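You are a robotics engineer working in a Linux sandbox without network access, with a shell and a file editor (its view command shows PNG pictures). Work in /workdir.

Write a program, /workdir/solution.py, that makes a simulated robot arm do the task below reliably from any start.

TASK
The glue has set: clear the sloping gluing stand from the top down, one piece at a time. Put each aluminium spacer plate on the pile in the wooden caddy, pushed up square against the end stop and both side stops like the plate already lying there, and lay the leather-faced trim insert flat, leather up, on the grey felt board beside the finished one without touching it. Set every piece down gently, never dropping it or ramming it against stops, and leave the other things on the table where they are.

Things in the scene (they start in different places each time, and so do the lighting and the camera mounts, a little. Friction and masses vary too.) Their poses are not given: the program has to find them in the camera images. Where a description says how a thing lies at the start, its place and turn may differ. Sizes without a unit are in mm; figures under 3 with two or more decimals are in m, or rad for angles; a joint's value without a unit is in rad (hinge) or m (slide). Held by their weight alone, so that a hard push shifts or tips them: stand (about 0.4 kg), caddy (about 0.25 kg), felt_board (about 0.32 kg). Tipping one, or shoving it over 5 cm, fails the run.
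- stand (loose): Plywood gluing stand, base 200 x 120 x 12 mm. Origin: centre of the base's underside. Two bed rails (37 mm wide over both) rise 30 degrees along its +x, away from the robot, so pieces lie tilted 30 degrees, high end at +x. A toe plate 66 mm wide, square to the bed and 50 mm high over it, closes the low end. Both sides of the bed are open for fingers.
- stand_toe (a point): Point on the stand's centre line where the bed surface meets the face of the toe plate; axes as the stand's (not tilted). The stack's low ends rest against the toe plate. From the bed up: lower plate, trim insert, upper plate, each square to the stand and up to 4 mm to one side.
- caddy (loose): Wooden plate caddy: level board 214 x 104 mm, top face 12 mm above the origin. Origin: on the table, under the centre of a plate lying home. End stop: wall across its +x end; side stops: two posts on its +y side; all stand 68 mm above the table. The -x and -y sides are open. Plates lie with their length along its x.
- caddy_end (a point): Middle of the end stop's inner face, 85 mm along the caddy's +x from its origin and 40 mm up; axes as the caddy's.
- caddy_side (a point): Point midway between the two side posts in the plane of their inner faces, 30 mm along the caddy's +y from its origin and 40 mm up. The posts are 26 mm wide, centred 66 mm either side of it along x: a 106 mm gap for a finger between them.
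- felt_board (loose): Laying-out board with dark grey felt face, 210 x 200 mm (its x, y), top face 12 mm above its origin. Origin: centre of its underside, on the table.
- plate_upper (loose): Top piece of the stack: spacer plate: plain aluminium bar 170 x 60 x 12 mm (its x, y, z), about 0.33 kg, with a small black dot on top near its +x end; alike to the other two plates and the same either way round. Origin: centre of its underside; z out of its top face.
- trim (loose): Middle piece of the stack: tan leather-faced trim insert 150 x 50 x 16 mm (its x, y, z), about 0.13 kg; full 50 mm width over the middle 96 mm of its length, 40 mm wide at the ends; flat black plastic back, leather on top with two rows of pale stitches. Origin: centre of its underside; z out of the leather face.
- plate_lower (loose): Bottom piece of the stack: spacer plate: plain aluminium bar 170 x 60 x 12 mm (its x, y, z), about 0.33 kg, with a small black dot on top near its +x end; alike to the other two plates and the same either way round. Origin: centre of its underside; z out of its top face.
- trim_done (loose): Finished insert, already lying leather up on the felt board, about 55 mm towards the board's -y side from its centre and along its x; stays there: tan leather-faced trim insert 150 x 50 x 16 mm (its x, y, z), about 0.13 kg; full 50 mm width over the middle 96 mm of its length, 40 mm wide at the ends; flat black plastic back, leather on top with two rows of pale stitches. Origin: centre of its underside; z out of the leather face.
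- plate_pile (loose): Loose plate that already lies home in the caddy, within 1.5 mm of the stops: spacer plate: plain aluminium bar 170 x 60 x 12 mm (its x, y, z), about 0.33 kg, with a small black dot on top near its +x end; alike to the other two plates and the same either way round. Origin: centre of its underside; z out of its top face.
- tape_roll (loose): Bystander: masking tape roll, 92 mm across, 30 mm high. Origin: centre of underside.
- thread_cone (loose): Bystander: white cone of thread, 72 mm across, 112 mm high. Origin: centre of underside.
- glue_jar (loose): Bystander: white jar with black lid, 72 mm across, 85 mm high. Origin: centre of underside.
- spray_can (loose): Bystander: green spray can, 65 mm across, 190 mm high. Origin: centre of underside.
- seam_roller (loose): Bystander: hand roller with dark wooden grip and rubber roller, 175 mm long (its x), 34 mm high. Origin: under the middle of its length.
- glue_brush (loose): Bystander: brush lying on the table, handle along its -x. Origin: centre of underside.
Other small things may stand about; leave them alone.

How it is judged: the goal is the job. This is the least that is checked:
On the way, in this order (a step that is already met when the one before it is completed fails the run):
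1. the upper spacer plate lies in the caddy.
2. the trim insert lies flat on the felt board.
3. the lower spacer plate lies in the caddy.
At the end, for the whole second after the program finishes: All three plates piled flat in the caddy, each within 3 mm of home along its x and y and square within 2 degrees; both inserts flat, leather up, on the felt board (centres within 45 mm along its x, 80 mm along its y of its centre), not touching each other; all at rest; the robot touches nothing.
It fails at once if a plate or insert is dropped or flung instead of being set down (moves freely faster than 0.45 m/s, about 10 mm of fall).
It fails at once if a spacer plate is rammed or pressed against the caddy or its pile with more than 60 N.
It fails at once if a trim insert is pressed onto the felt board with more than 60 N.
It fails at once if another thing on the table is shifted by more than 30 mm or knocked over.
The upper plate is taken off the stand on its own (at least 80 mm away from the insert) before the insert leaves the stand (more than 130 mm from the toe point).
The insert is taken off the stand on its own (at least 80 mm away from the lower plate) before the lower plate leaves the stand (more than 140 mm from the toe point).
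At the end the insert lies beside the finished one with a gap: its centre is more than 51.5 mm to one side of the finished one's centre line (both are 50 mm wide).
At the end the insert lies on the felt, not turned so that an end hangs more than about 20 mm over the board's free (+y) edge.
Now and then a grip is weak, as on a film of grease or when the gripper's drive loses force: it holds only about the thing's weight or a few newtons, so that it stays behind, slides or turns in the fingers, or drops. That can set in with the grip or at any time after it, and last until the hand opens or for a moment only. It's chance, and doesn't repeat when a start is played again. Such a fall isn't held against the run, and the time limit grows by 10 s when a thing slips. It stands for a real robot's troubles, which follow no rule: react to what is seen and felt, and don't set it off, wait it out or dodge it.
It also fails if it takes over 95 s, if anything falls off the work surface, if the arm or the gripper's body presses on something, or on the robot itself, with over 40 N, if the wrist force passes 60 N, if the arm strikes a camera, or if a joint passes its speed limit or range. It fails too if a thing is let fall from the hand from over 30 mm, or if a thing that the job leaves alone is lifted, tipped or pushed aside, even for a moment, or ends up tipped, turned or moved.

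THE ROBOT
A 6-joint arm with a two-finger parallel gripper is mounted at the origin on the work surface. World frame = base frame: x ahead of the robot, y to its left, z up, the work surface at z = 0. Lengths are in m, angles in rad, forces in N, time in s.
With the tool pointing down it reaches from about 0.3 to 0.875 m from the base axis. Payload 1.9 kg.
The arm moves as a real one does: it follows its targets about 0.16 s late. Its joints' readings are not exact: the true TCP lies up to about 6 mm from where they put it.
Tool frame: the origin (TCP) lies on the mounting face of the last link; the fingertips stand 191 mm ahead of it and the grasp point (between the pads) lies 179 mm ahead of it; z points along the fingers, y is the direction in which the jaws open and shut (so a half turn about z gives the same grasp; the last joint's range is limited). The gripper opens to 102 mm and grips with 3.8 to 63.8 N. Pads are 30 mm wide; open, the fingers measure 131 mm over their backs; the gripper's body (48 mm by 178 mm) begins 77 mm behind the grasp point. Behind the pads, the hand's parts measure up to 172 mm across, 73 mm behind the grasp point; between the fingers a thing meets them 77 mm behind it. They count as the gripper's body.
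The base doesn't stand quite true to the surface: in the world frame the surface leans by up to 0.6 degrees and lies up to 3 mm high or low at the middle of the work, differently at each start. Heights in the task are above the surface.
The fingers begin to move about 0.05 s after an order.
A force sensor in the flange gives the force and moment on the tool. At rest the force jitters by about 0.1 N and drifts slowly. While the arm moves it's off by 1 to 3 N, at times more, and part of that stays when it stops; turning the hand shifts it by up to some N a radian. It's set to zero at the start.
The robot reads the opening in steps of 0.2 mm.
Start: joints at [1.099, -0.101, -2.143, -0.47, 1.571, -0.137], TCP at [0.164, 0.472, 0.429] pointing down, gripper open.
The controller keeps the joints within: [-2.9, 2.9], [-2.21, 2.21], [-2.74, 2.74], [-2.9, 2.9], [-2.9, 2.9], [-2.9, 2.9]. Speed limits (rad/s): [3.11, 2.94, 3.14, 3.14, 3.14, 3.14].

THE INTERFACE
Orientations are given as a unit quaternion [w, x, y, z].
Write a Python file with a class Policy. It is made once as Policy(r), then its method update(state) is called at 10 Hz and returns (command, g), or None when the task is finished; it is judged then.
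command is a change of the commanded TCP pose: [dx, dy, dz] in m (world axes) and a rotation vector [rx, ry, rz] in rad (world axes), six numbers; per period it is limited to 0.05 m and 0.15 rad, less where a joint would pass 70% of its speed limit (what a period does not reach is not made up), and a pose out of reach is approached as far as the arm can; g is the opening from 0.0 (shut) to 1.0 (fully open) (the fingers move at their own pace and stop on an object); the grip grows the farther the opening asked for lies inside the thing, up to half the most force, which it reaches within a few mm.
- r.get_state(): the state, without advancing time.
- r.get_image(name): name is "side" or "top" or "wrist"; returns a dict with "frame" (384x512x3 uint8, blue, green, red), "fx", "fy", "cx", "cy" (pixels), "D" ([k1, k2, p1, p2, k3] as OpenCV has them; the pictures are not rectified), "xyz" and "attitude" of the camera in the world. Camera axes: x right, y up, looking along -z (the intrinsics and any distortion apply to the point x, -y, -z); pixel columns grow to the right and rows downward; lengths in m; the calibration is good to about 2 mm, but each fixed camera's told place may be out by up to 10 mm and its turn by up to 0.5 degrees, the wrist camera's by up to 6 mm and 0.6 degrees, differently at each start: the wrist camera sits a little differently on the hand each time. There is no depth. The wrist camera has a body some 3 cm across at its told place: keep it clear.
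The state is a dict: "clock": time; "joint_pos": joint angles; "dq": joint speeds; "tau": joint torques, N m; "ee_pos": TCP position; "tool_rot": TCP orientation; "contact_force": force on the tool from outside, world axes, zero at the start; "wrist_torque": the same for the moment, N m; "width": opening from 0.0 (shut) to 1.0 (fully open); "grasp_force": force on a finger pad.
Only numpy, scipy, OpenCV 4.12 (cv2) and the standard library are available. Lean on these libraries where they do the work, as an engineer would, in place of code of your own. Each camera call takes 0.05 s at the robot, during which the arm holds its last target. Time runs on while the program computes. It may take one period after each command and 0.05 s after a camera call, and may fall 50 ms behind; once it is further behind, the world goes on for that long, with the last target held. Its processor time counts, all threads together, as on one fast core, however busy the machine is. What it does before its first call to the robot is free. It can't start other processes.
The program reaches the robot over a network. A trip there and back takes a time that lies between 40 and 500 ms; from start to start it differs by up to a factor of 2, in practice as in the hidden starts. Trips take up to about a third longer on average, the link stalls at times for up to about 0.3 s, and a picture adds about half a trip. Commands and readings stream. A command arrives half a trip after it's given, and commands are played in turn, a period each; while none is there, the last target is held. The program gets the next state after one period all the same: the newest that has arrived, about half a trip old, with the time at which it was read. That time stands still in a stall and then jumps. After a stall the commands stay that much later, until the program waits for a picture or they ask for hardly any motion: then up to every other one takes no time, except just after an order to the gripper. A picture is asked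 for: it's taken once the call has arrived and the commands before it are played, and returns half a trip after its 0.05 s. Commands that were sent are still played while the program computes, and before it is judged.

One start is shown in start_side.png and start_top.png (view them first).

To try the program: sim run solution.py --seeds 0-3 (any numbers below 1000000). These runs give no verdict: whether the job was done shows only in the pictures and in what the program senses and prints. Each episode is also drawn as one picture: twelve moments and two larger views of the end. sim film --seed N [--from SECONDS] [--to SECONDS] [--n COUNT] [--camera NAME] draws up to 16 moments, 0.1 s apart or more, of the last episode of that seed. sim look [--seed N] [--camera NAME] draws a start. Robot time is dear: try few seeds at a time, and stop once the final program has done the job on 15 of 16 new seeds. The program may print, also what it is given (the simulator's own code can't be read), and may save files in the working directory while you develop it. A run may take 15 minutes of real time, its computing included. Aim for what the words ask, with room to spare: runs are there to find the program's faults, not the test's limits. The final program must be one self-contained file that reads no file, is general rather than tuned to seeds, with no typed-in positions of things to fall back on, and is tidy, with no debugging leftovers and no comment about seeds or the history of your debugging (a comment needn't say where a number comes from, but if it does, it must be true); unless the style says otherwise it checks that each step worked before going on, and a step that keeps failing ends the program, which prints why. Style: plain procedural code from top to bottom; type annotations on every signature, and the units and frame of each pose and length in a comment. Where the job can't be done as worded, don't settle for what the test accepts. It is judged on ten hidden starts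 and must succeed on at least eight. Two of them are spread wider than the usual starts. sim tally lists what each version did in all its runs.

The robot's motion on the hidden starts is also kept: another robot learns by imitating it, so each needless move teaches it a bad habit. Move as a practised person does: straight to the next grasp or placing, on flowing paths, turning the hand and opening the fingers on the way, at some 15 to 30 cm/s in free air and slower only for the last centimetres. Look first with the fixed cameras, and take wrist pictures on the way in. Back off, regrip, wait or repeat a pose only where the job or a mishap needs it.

View /workdir/start_side.png

View /workdir/start_top.png

```bash
cd /workdir; ls -la; sim --help; sim run --help; sim look --help; sim film --help; nproc; python3 -c "import cv2,scipy,numpy;print(cv2.__version__,scipy.__version__,numpy.__version__)"
```

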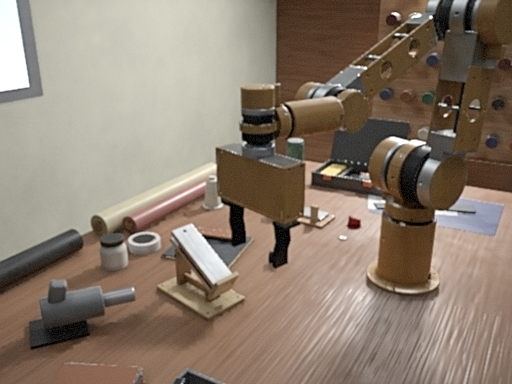

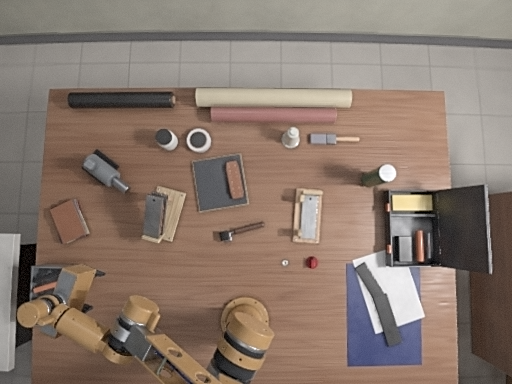

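```text
total 576
drwxr-xr-x  3 agent agent   4096 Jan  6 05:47 .
drwxr-xr-x 23 root  root    4096 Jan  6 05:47 ..
drwxr-xr-x  2 agent agent   4096 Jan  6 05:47 pics
-rw-r--r--  1 agent agent 297999 Jan  1  1970 start_side.png
-rw-r--r--  1 agent agent 276748 Jan  1  1970 start_top.png
usage: sim [-h] {run,look,film,tally} ...

positional arguments:
  {run,look,film,tally}

options:
  -h, --help            show this help message and exit
usage: sim run [-h] [--seeds SEEDS] [--film] program

positional arguments:
  program

options:
  -h, --help     show this help message and exit
  --seeds SEEDS
  --film
usage: sim look [-h] [--seed SEED] [--camera CAMERA]

options:
  -h, --help       show this help message and exit
  --seed SEED
  --camera CAMERA
usage: sim film [-h] [--seed SEED] [--from START] [--to STOP] [--n N]
                [--camera CAMERA]

options:
  -h, --help       show this help message and exit
  --seed SEED
  --from START
  --to STOP
  --n N
  --camera CAMERA
4
4.12.0 1.16.1 2.3.5
```

```bash
cd /workdir; for s in 0 1 2 3 4 5; do sim look --seed $s --camera top; done; sim look --seed 0 --camera wrist; sim look --seed 0; ls pics; sim tally
```

```text
picture: /workdir/pics/look_1.png
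picture: /workdir/pics/look_2.png
picture: /workdir/pics/look_3.png
picture: /workdir/pics/look_4.png
picture: /workdir/pics/look_5.png
picture: /workdir/pics/look_6.png
picture: /workdir/pics/look_7.png
picture: /workdir/pics/look_8.png
look_1.png
look_2.png
look_3.png
look_4.png
look_5.png
look_6.png
look_7.png
look_8.png
no runs yet
```

```bash
cd /workdir; python3 -c "
import cv2,numpy as np
I=[cv2.imread(f'pics/look_{i}.png') for i in range(1,9)]
print([i.shape for i in I])
cv2.imwrite('m.png',np.vstack([np.hstack(I[0:3]),np.hstack(I[3:6])]))
"
```

View /workdir/m.png

View /workdir/pics/look_7.png

View /workdir/pics/look_8.png

```text
[(384, 512, 3), (384, 512, 3), (384, 512, 3), (384, 512, 3), (384, 512, 3), (384, 512, 3), (384, 512, 3), (384, 512, 3)]
```

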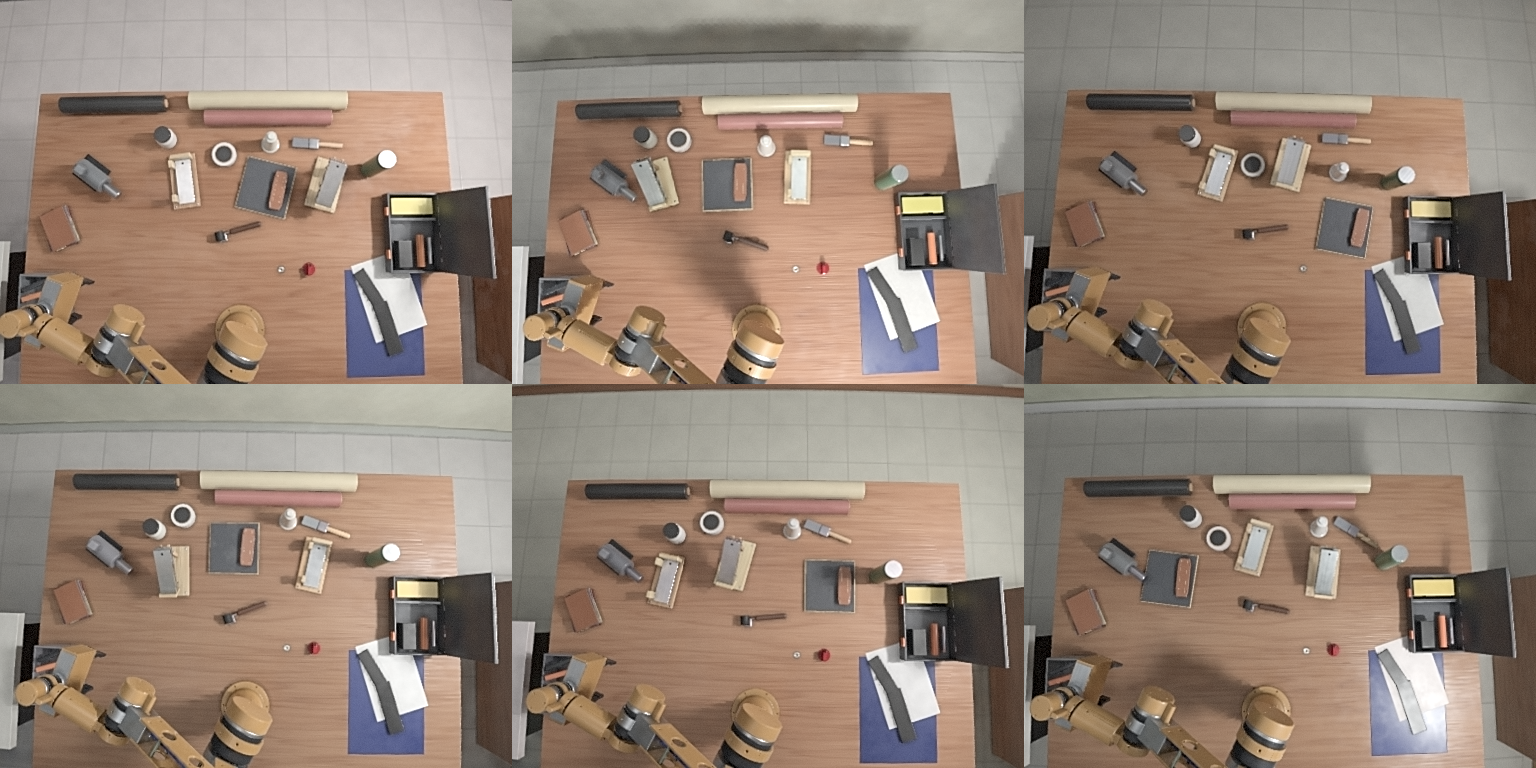

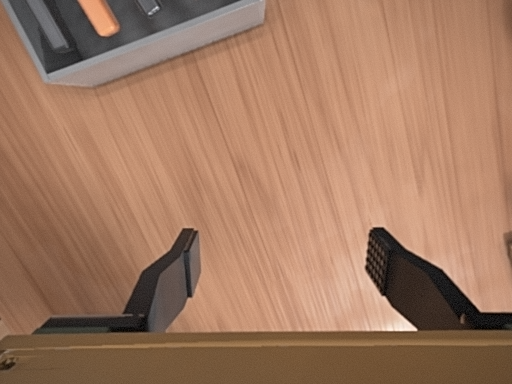

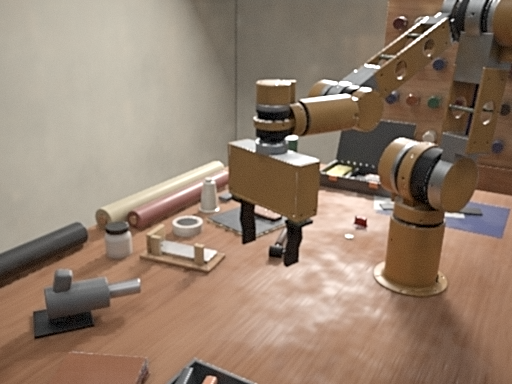

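```bash
cd /workdir; mkdir -p d; cat > probe.py <<'E'
import pickle, numpy as np, time
class Policy:
    def __init__(s,r):
        s.r=r; s.n=0
    def update(s,st):
        np.set_printoptions(precision=4,suppress=True)
        if s.n==0:
            print(st)
            D={}
            for c in ('top','side','wrist'):
                im=s.r.get_image(c); D[c]=im
                print(c,{k:v for k,v in im.items() if k!='frame'}, s.r.get_state()['clock'])
            D['st']=st
            import os
            pickle.dump(D,open('d/probe_%d.pkl'%len(os.listdir('d')),'wb'))
        s.n+=1
        print(st['clock'],np.array(st['ee_pos']),np.array(st['contact_force']))
        if s.n>20: return None
        return [0.02,0,0,0,0,0] if s.n<8 else [0]*6,1.0
E
sim run probe.py --seeds 0; ls d
```

```text
seed 0: ran (4.03 s)
  peaks (forces smoothed over 0.04 s; joint_speed as a share of its limit): {'wrist_N': 1.22, 'joint_speed': 0.11}
  printed:
    {'clock': 0.0, 'joint_pos': array([ 1.099 , -0.1013, -2.1426, -0.4698,  1.5708, -0.137 ]), 'dq': array([ 0.0014, -0.0008, -0.0026, -0.0009, -0.0024,  0.0001]), 'tau': array([ -0.0031, -18.8006,  21.0414,  -4.4933,  -0.0067,   0.0017]), 'ee_pos': array([0.1643, 0.4722, 0.4292]), 'tool_rot': array([ 0.0002,  0.815 ,  0.5794, -0.0003]), 'contact_force': array([0., 0., 0.]), 'wrist_torque': array([-0.0001, -0.0011,  0.0007]), 'grasp_force': 0.0, 'width': 0.9993821106316203}
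    top {'fx': 314.2516663663418, 'fy': 314.2516663663418, 'cx': 260.0427406553245, 'cy': 190.9171010642715, 'D': array([-0.0538,  0.    ,  0.    ,  0.    ,  0.    ]), 'xyz': array([ 0.377 , -0.0817,  1.2306]), 'attitude': array([-0.702 , -0.0452,  0.0429,  0.7094])} 0.15
    side {'fx': 505.7041134786325, 'fy': 505.7041134786325, 'cx': 251.83929138488895, 'cy': 196.97306356672595, 'D': array([-0.0128,  0.    ,  0.    ,  0.    ,  0.    ]), 'xyz': array([-0.2246,  1.1986,  0.646 ]), 'attitude': array([-0.2215, -0.1432,  0.549 ,  0.7931])} 0.3667
    wrist {'fx': 303.2107398703434, 'fy': 303.2107398703434, 'cx': 258.64874010338514, 'cy': 192.49906757771336, 'D': array([0.0136, 0.    , 0.    , 0.    , 0.    ]), 'xyz': array([0.1802, 0.5555, 0.4104]), 'attitude': array([ 0.9754, -0.1446,  0.0247, -0.1645])} 0.5583
    0.0 [0.1643 0.4722 0.4292] [0. 0. 0.]
    0.6833 [0.1643 0.4722 0.4292] [-0.0341 -0.1803  0.1197]
    0.7583 [0.1647 0.4722 0.4295] [-1.8029 -0.3386  0.2439]
    0.8583 [0.1729 0.4724 0.4305] [-0.1183 -1.0201  0.3156]
    0.9583 [0.1856 0.4724 0.43  ] [-1.8034 -0.4614 -0.2013]
    1.0833 [0.2074 0.4725 0.4296] [-0.9145  0.9209  0.2778]
    1.1583 [0.2222 0.4724 0.4294] [-0.232   0.1246 -0.1217]
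    1.275 [0.2456 0.4723 0.4292] [-1.0227 -0.0652  0.1412]
    1.3667 [0.2639 0.4723 0.4291] [-0.799   1.7683 -0.7278]
    1.4583 [0.2822 0.4723 0.4293] [-0.2968 -0.2146 -0.7904]
    1.575 [0.2998 0.4721 0.4287] [ 0.4358  0.4578 -0.0764]
    1.65 [0.3033 0.4719 0.4281] [ 0.4715  0.5354 -0.1561]
    1.7583 [0.3038 0.4721 0.429 ] [-0.2178  0.1611 -0.5078]
    1.85 [0.3039 0.4722 0.4294] [ 0.0379  0.4548 -0.5304]
    1.9583 [0.3039 0.4723 0.4295] [-0.0927  0.0316 -0.5061]
    2.075 [0.304  0.4723 0.4296] [ 0.0095  0.197  -0.6596]
    2.175 [0.304  0.4723 0.4297] [-0.2705  0.1994 -0.6178]
    2.2667 [0.304  0.4723 0.4297] [-0.2027  0.1167 -0.4626]
    2.3667 [0.304  0.4723 0.4297] [-0.3987  0.408  -0.7429]
    2.4583 [0.304  0.4723 0.4297] [ 0.0801  0.2952 -0.6481]
    2.575 [0.304  0.4723 0.4297] [-0.0938  0.1778 -0.596 ]
seed 0 drawn, picture: /workdir/pics/film_1_0.png
1 run
probe_0.pkl
```

```bash
cd /workdir; cat > u.py <<'E'
import pickle,numpy as np,cv2
from scipy.spatial.transform import Rotation as Ro
np.set_printoptions(precision=4,suppress=True,linewidth=150)
def Rq(q): return Ro.from_quat([q[1],q[2],q[3],q[0]]).as_matrix()
def camT(im):
    T=np.eye(4);T[:3,:3]=Rq(im['attitude'])@np.diag([1,-1,-1]);T[:3,3]=im['xyz'];return T
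def K(im): return np.array([[im['fx'],0,im['cx']],[0,im['fy'],im['cy']],[0,0,1]])
def ray(im,uv):
    p=cv2.undistortPoints(np.array(uv,float).reshape(-1,1,2),K(im),im['D']).reshape(-1,2)
    return np.c_[p,np.ones(len(p))]@camT(im)[:3,:3].T
def onz(im,uv,z):
    d=ray(im,uv);return im['xyz']+d*((z-im['xyz'][2])/d[:,2])[:,None]
E
python3 -c "
from u import *
D=pickle.load(open('d/probe_0.pkl','rb'));t=D['top']
cv2.imwrite('m.png',cv2.resize(t['frame'][120:250,140:400],None,fx=6,fy=6,interpolation=cv2.INTER_CUBIC))
print(onz(t,[[183,181],[266,187]],.02),onz(t,[[331,183],[337,162],[324,205]],.1))
st=D['st'];T=np.eye(4);T[:3,:3]=Rq(st['tool_rot']);T[:3,3]=st['ee_pos'];X=np.linalg.inv(T)@camT(D['wrist']);print(X)
"
```

View /workdir/m.png

```text
[[ 0.5711  0.2227  0.02  ]
 [ 0.5439 -0.1018  0.02  ]] [[ 0.545  -0.3376  0.1   ]
 [ 0.6229 -0.3629  0.1   ]
 [ 0.465  -0.3091  0.1   ]]
[[ 0.0006 -0.9572 -0.2895  0.0839]
 [ 1.      0.0007 -0.0003 -0.0123]
 [ 0.0005 -0.2895  0.9572  0.0188]
 [ 0.      0.      0.      1.    ]]
```

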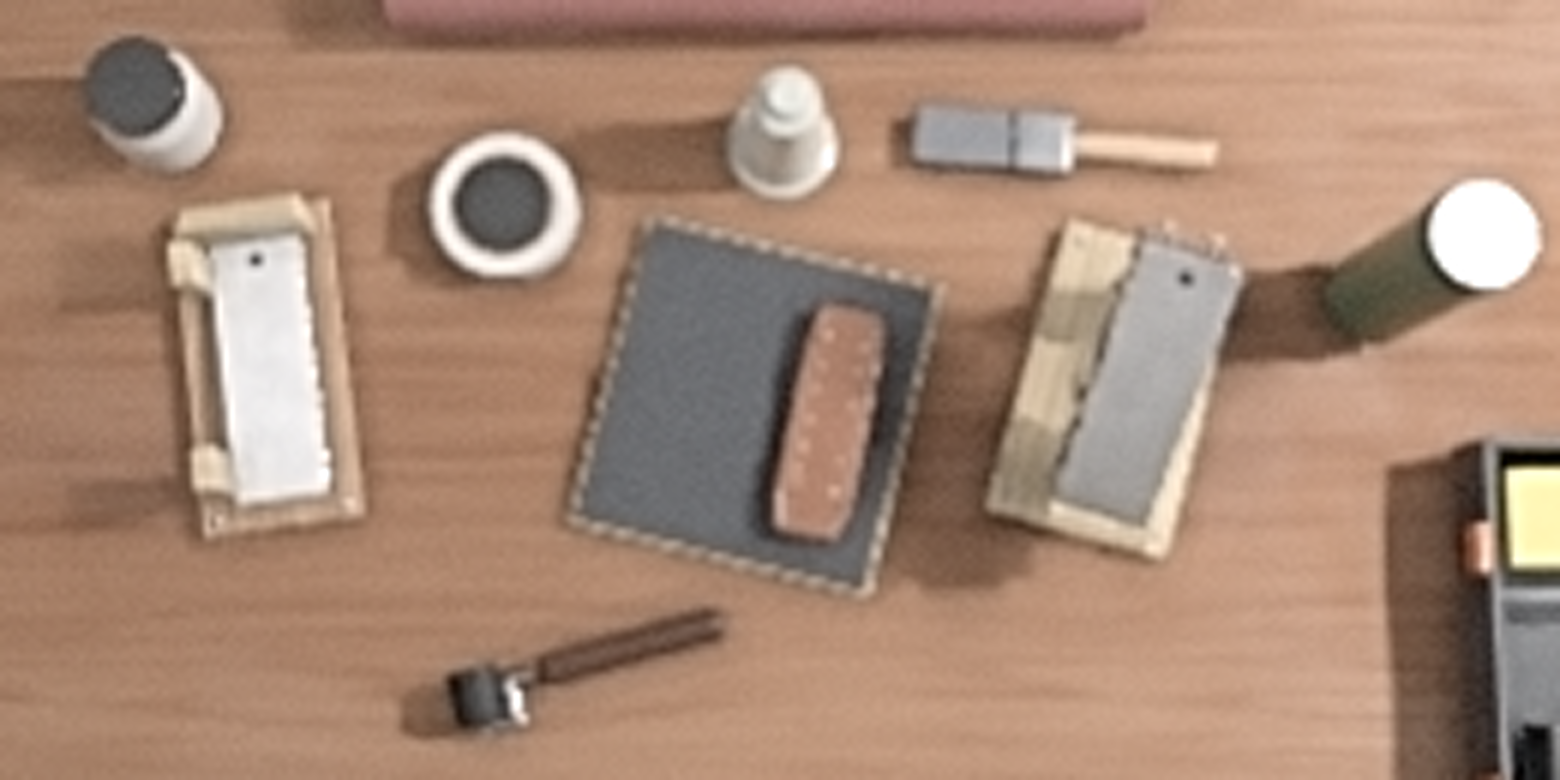

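```bash
cd /workdir; cat > probe2.py <<'E'
import pickle, numpy as np
from scipy.spatial.transform import Rotation as Ro
def Rq(q): return Ro.from_quat([q[1],q[2],q[3],q[0]])
def tool(yaw,tilt=0,roll=0): return Ro.from_euler('ZYX',[yaw,-tilt,180+roll],degrees=True)
class Policy:
    def __init__(s,r):
        s.r=r; s.gen=None; s.log=[]; s.ims=[]
    def update(s,st):
        s.st=st; s.log.append(st)
        if s.gen is None:
            s.p=np.array(st['ee_pos']); s.R=Rq(st['tool_rot']); s.gen=s.run()
        return next(s.gen,None)
    def go(s,gp,R,g=1.0,wait=6):
        p=np.array(gp)-R.apply([0,0,.179]); d=p-s.p; w=(R*s.R.inv()).as_rotvec()
        n=int(max(np.linalg.norm(d)/.018,np.linalg.norm(w)/.06,3))+1
        u=np.linspace(0,1,n+1); u=u*u*(3-2*u)
        for k in np.diff(u): yield list(d*k)+list(w*k),g
        s.p=p;s.R=R
        for _ in range(wait): yield [0]*6,g
    def pic(s,tag,c='wrist'):
        im=s.r.get_image(c); im['tag']=tag; im['st']=s.r.get_state(); im['cmd']=(s.p,s.R.as_matrix()); s.ims.append(im)
    def run(s):
        s.pic('top','top');s.pic('side','side');s.pic('start')
        c=np.array([.571,.223,0]);b=np.array([.544,-.10,0]);t=np.array([.545,-.338,0])
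        yield from s.go(c+[0,0,.2],tool(7)); s.pic('caddy_hi')
        yield from s.go(c+[0,0,.11],tool(7)); s.pic('caddy_lo')
        yield from s.go(c+[0,-.05,.13],tool(7,0,25),.6); s.pic('caddy_r')
        yield from s.go(c+[-.05,0,.13],tool(7,35),.6); s.pic('caddy_t')
        yield from s.go(c+[0,0,.13],tool(90),.3); s.pic('caddy_90')
        yield from s.go(b+[0,0,.2],tool(-14),0.); s.pic('board_hi')
        yield from s.go(b+[0,.04,.09],tool(-14),.5); s.pic('board_lo')
        yield from s.go(b+[0,0,.25],tool(-14),wait=0)
        yield from s.go(t+[-.05,0.02,.24],tool(-19,30)); s.pic('stand_hi')
        yield from s.go(t+[-.03,0.01,.16],tool(-19,30)); s.pic('stand_lo');s.pic('side','side')
        yield from s.go(t+[0,0.05,.2],tool(-19,10,-35)); s.pic('stand_r')
        yield from s.go(t+[0,0.0,.22],tool(50,0,0)); s.pic('stand_90')
        pickle.dump((s.ims,s.log),open('d/explore.pkl','wb'))
E
sim run probe2.py --seeds 0; python3 -c "
from u import *
I,L=pickle.load(open('d/explore.pkl','rb'))
F=[]
for im in I[3:]:
    f=im['frame'].copy();cv2.putText(f,im['tag'],(5,20),0,.6,(0,255,0));F.append(f)
    st=im['st'];T=np.eye(4);T[:3,:3]=Rq(st['tool_rot']);T[:3,3]=st['ee_pos'];X=np.linalg.inv(T)@camT(im);print(im['tag'],X[:3,3],Ro.from_matrix(X[:3,:3]).as_rotvec(),st['ee_pos']-im['cmd'][0],st['contact_force'],st['width'],st['joint_pos'])
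cv2.imwrite('m.png',np.vstack([np.hstack(F[i:i+3]) for i in (0,3,6,9)]))
"
```

View /workdir/m.png

```text
seed 0: ran (29.57 s)
  peaks (forces smoothed over 0.04 s; joint_speed as a share of its limit): {'wrist_N': 1.16, 'joint_speed': 0.47}
seed 0 drawn, picture: /workdir/pics/film_2_0.png
1 run
caddy_hi [ 0.0839 -0.0124  0.0187] [-0.2301 -0.2308  1.5577] [-0.0001  0.0001  0.0002] [ 6.3957 -6.1111 -0.1647] 0.9993821106316203 [ 0.2609  0.2848 -1.8787 -0.5934  1.5707  0.1386]
caddy_lo [ 0.0839 -0.0123  0.0188] [-0.2302 -0.2308  1.5578] [0.     0.0001 0.0009] [ 6.6284 -6.625  -0.1261] 0.9993821106316203 [ 0.2608  0.4604 -1.9503 -0.8418  1.5706  0.1386]
caddy_r [ 0.0839 -0.0123  0.0188] [-0.2302 -0.2308  1.5578] [-0.0001  0.0004  0.0001] [ 6.5944 -5.5744  0.1232] 0.600647312671636 [ 0.0162  0.3897 -2.0289 -0.7989  2.0044 -0.1173]
caddy_t [ 0.084  -0.0122  0.0187] [-0.2301 -0.2307  1.5581] [ 0.0001 -0.0001  0.0003] [ 5.9629 -6.601   4.9846] 0.600647312671636 [ 0.3316  0.7165 -2.3436 -2.0906  1.4509  0.1726]
caddy_90 [ 0.0839 -0.0123  0.0188] [-0.2302 -0.2309  1.5578] [-0.      0.      0.0001] [-3.2246  0.6898 -0.0296] 0.300323656335818 [ 0.2607  0.4175 -1.9402 -0.7872  1.5714 -1.3101]
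board_hi [ 0.0839 -0.0124  0.0188] [-0.2302 -0.2309  1.5577] [0.     0.0001 0.0001] [ 7.1677 -8.9702 -0.1113] 0.005090231463318949 [-0.3054  0.1341 -2.0675 -0.6314  1.5707 -0.0612]
board_lo [ 0.084  -0.0122  0.0184] [-0.2297 -0.2304  1.558 ] [ 0.0001 -0.0001  0.0009] [ 7.0072 -9.611  -0.1638] 0.5005394272263634 [-0.2351  0.3819 -2.1722 -0.9852  1.5707  0.0095]
stand_hi [ 0.084  -0.0126  0.0187] [-0.23   -0.2307  1.5574] [0.0002 0.0003 0.0003] [ 6.5139 -9.6668  4.4416] 0.9993821106316203 [-0.7702  0.2271 -2.3033 -1.4421  1.7852 -0.3863]
stand_lo [ 0.0841 -0.0123  0.0183] [-0.2298 -0.23    1.5578] [-0.      0.0001  0.0007] [ 6.1932 -9.7611  4.2822] 0.9993821106316203 [-0.7572  0.528  -2.245  -1.6881  1.7789 -0.374 ]
side [-0.7923 -1.2026 -0.8407] [0.075  1.0028 1.9109] [-0.      0.      0.0003] [ 6.5057 -9.6403  4.5902] 0.9993821106316203 [-0.7572  0.5289 -2.245  -1.6881  1.7789 -0.3739]
stand_r [ 0.0839 -0.0124  0.0188] [-0.2302 -0.2309  1.5577] [-0.      0.      0.0001] [  6.7936 -10.7352   0.6273] 0.9993821106316203 [-0.3878  0.3967 -2.0511 -1.0904  0.9707 -0.0675]
stand_90 [ 0.084  -0.0124  0.0188] [-0.2302 -0.2309  1.5577] [0.     0.0001 0.0001] [ 2.9397 -0.8116 -0.2228] 0.9993821106316203 [-0.6617  0.3246 -1.7595 -0.5133  1.5714 -1.5345]
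```

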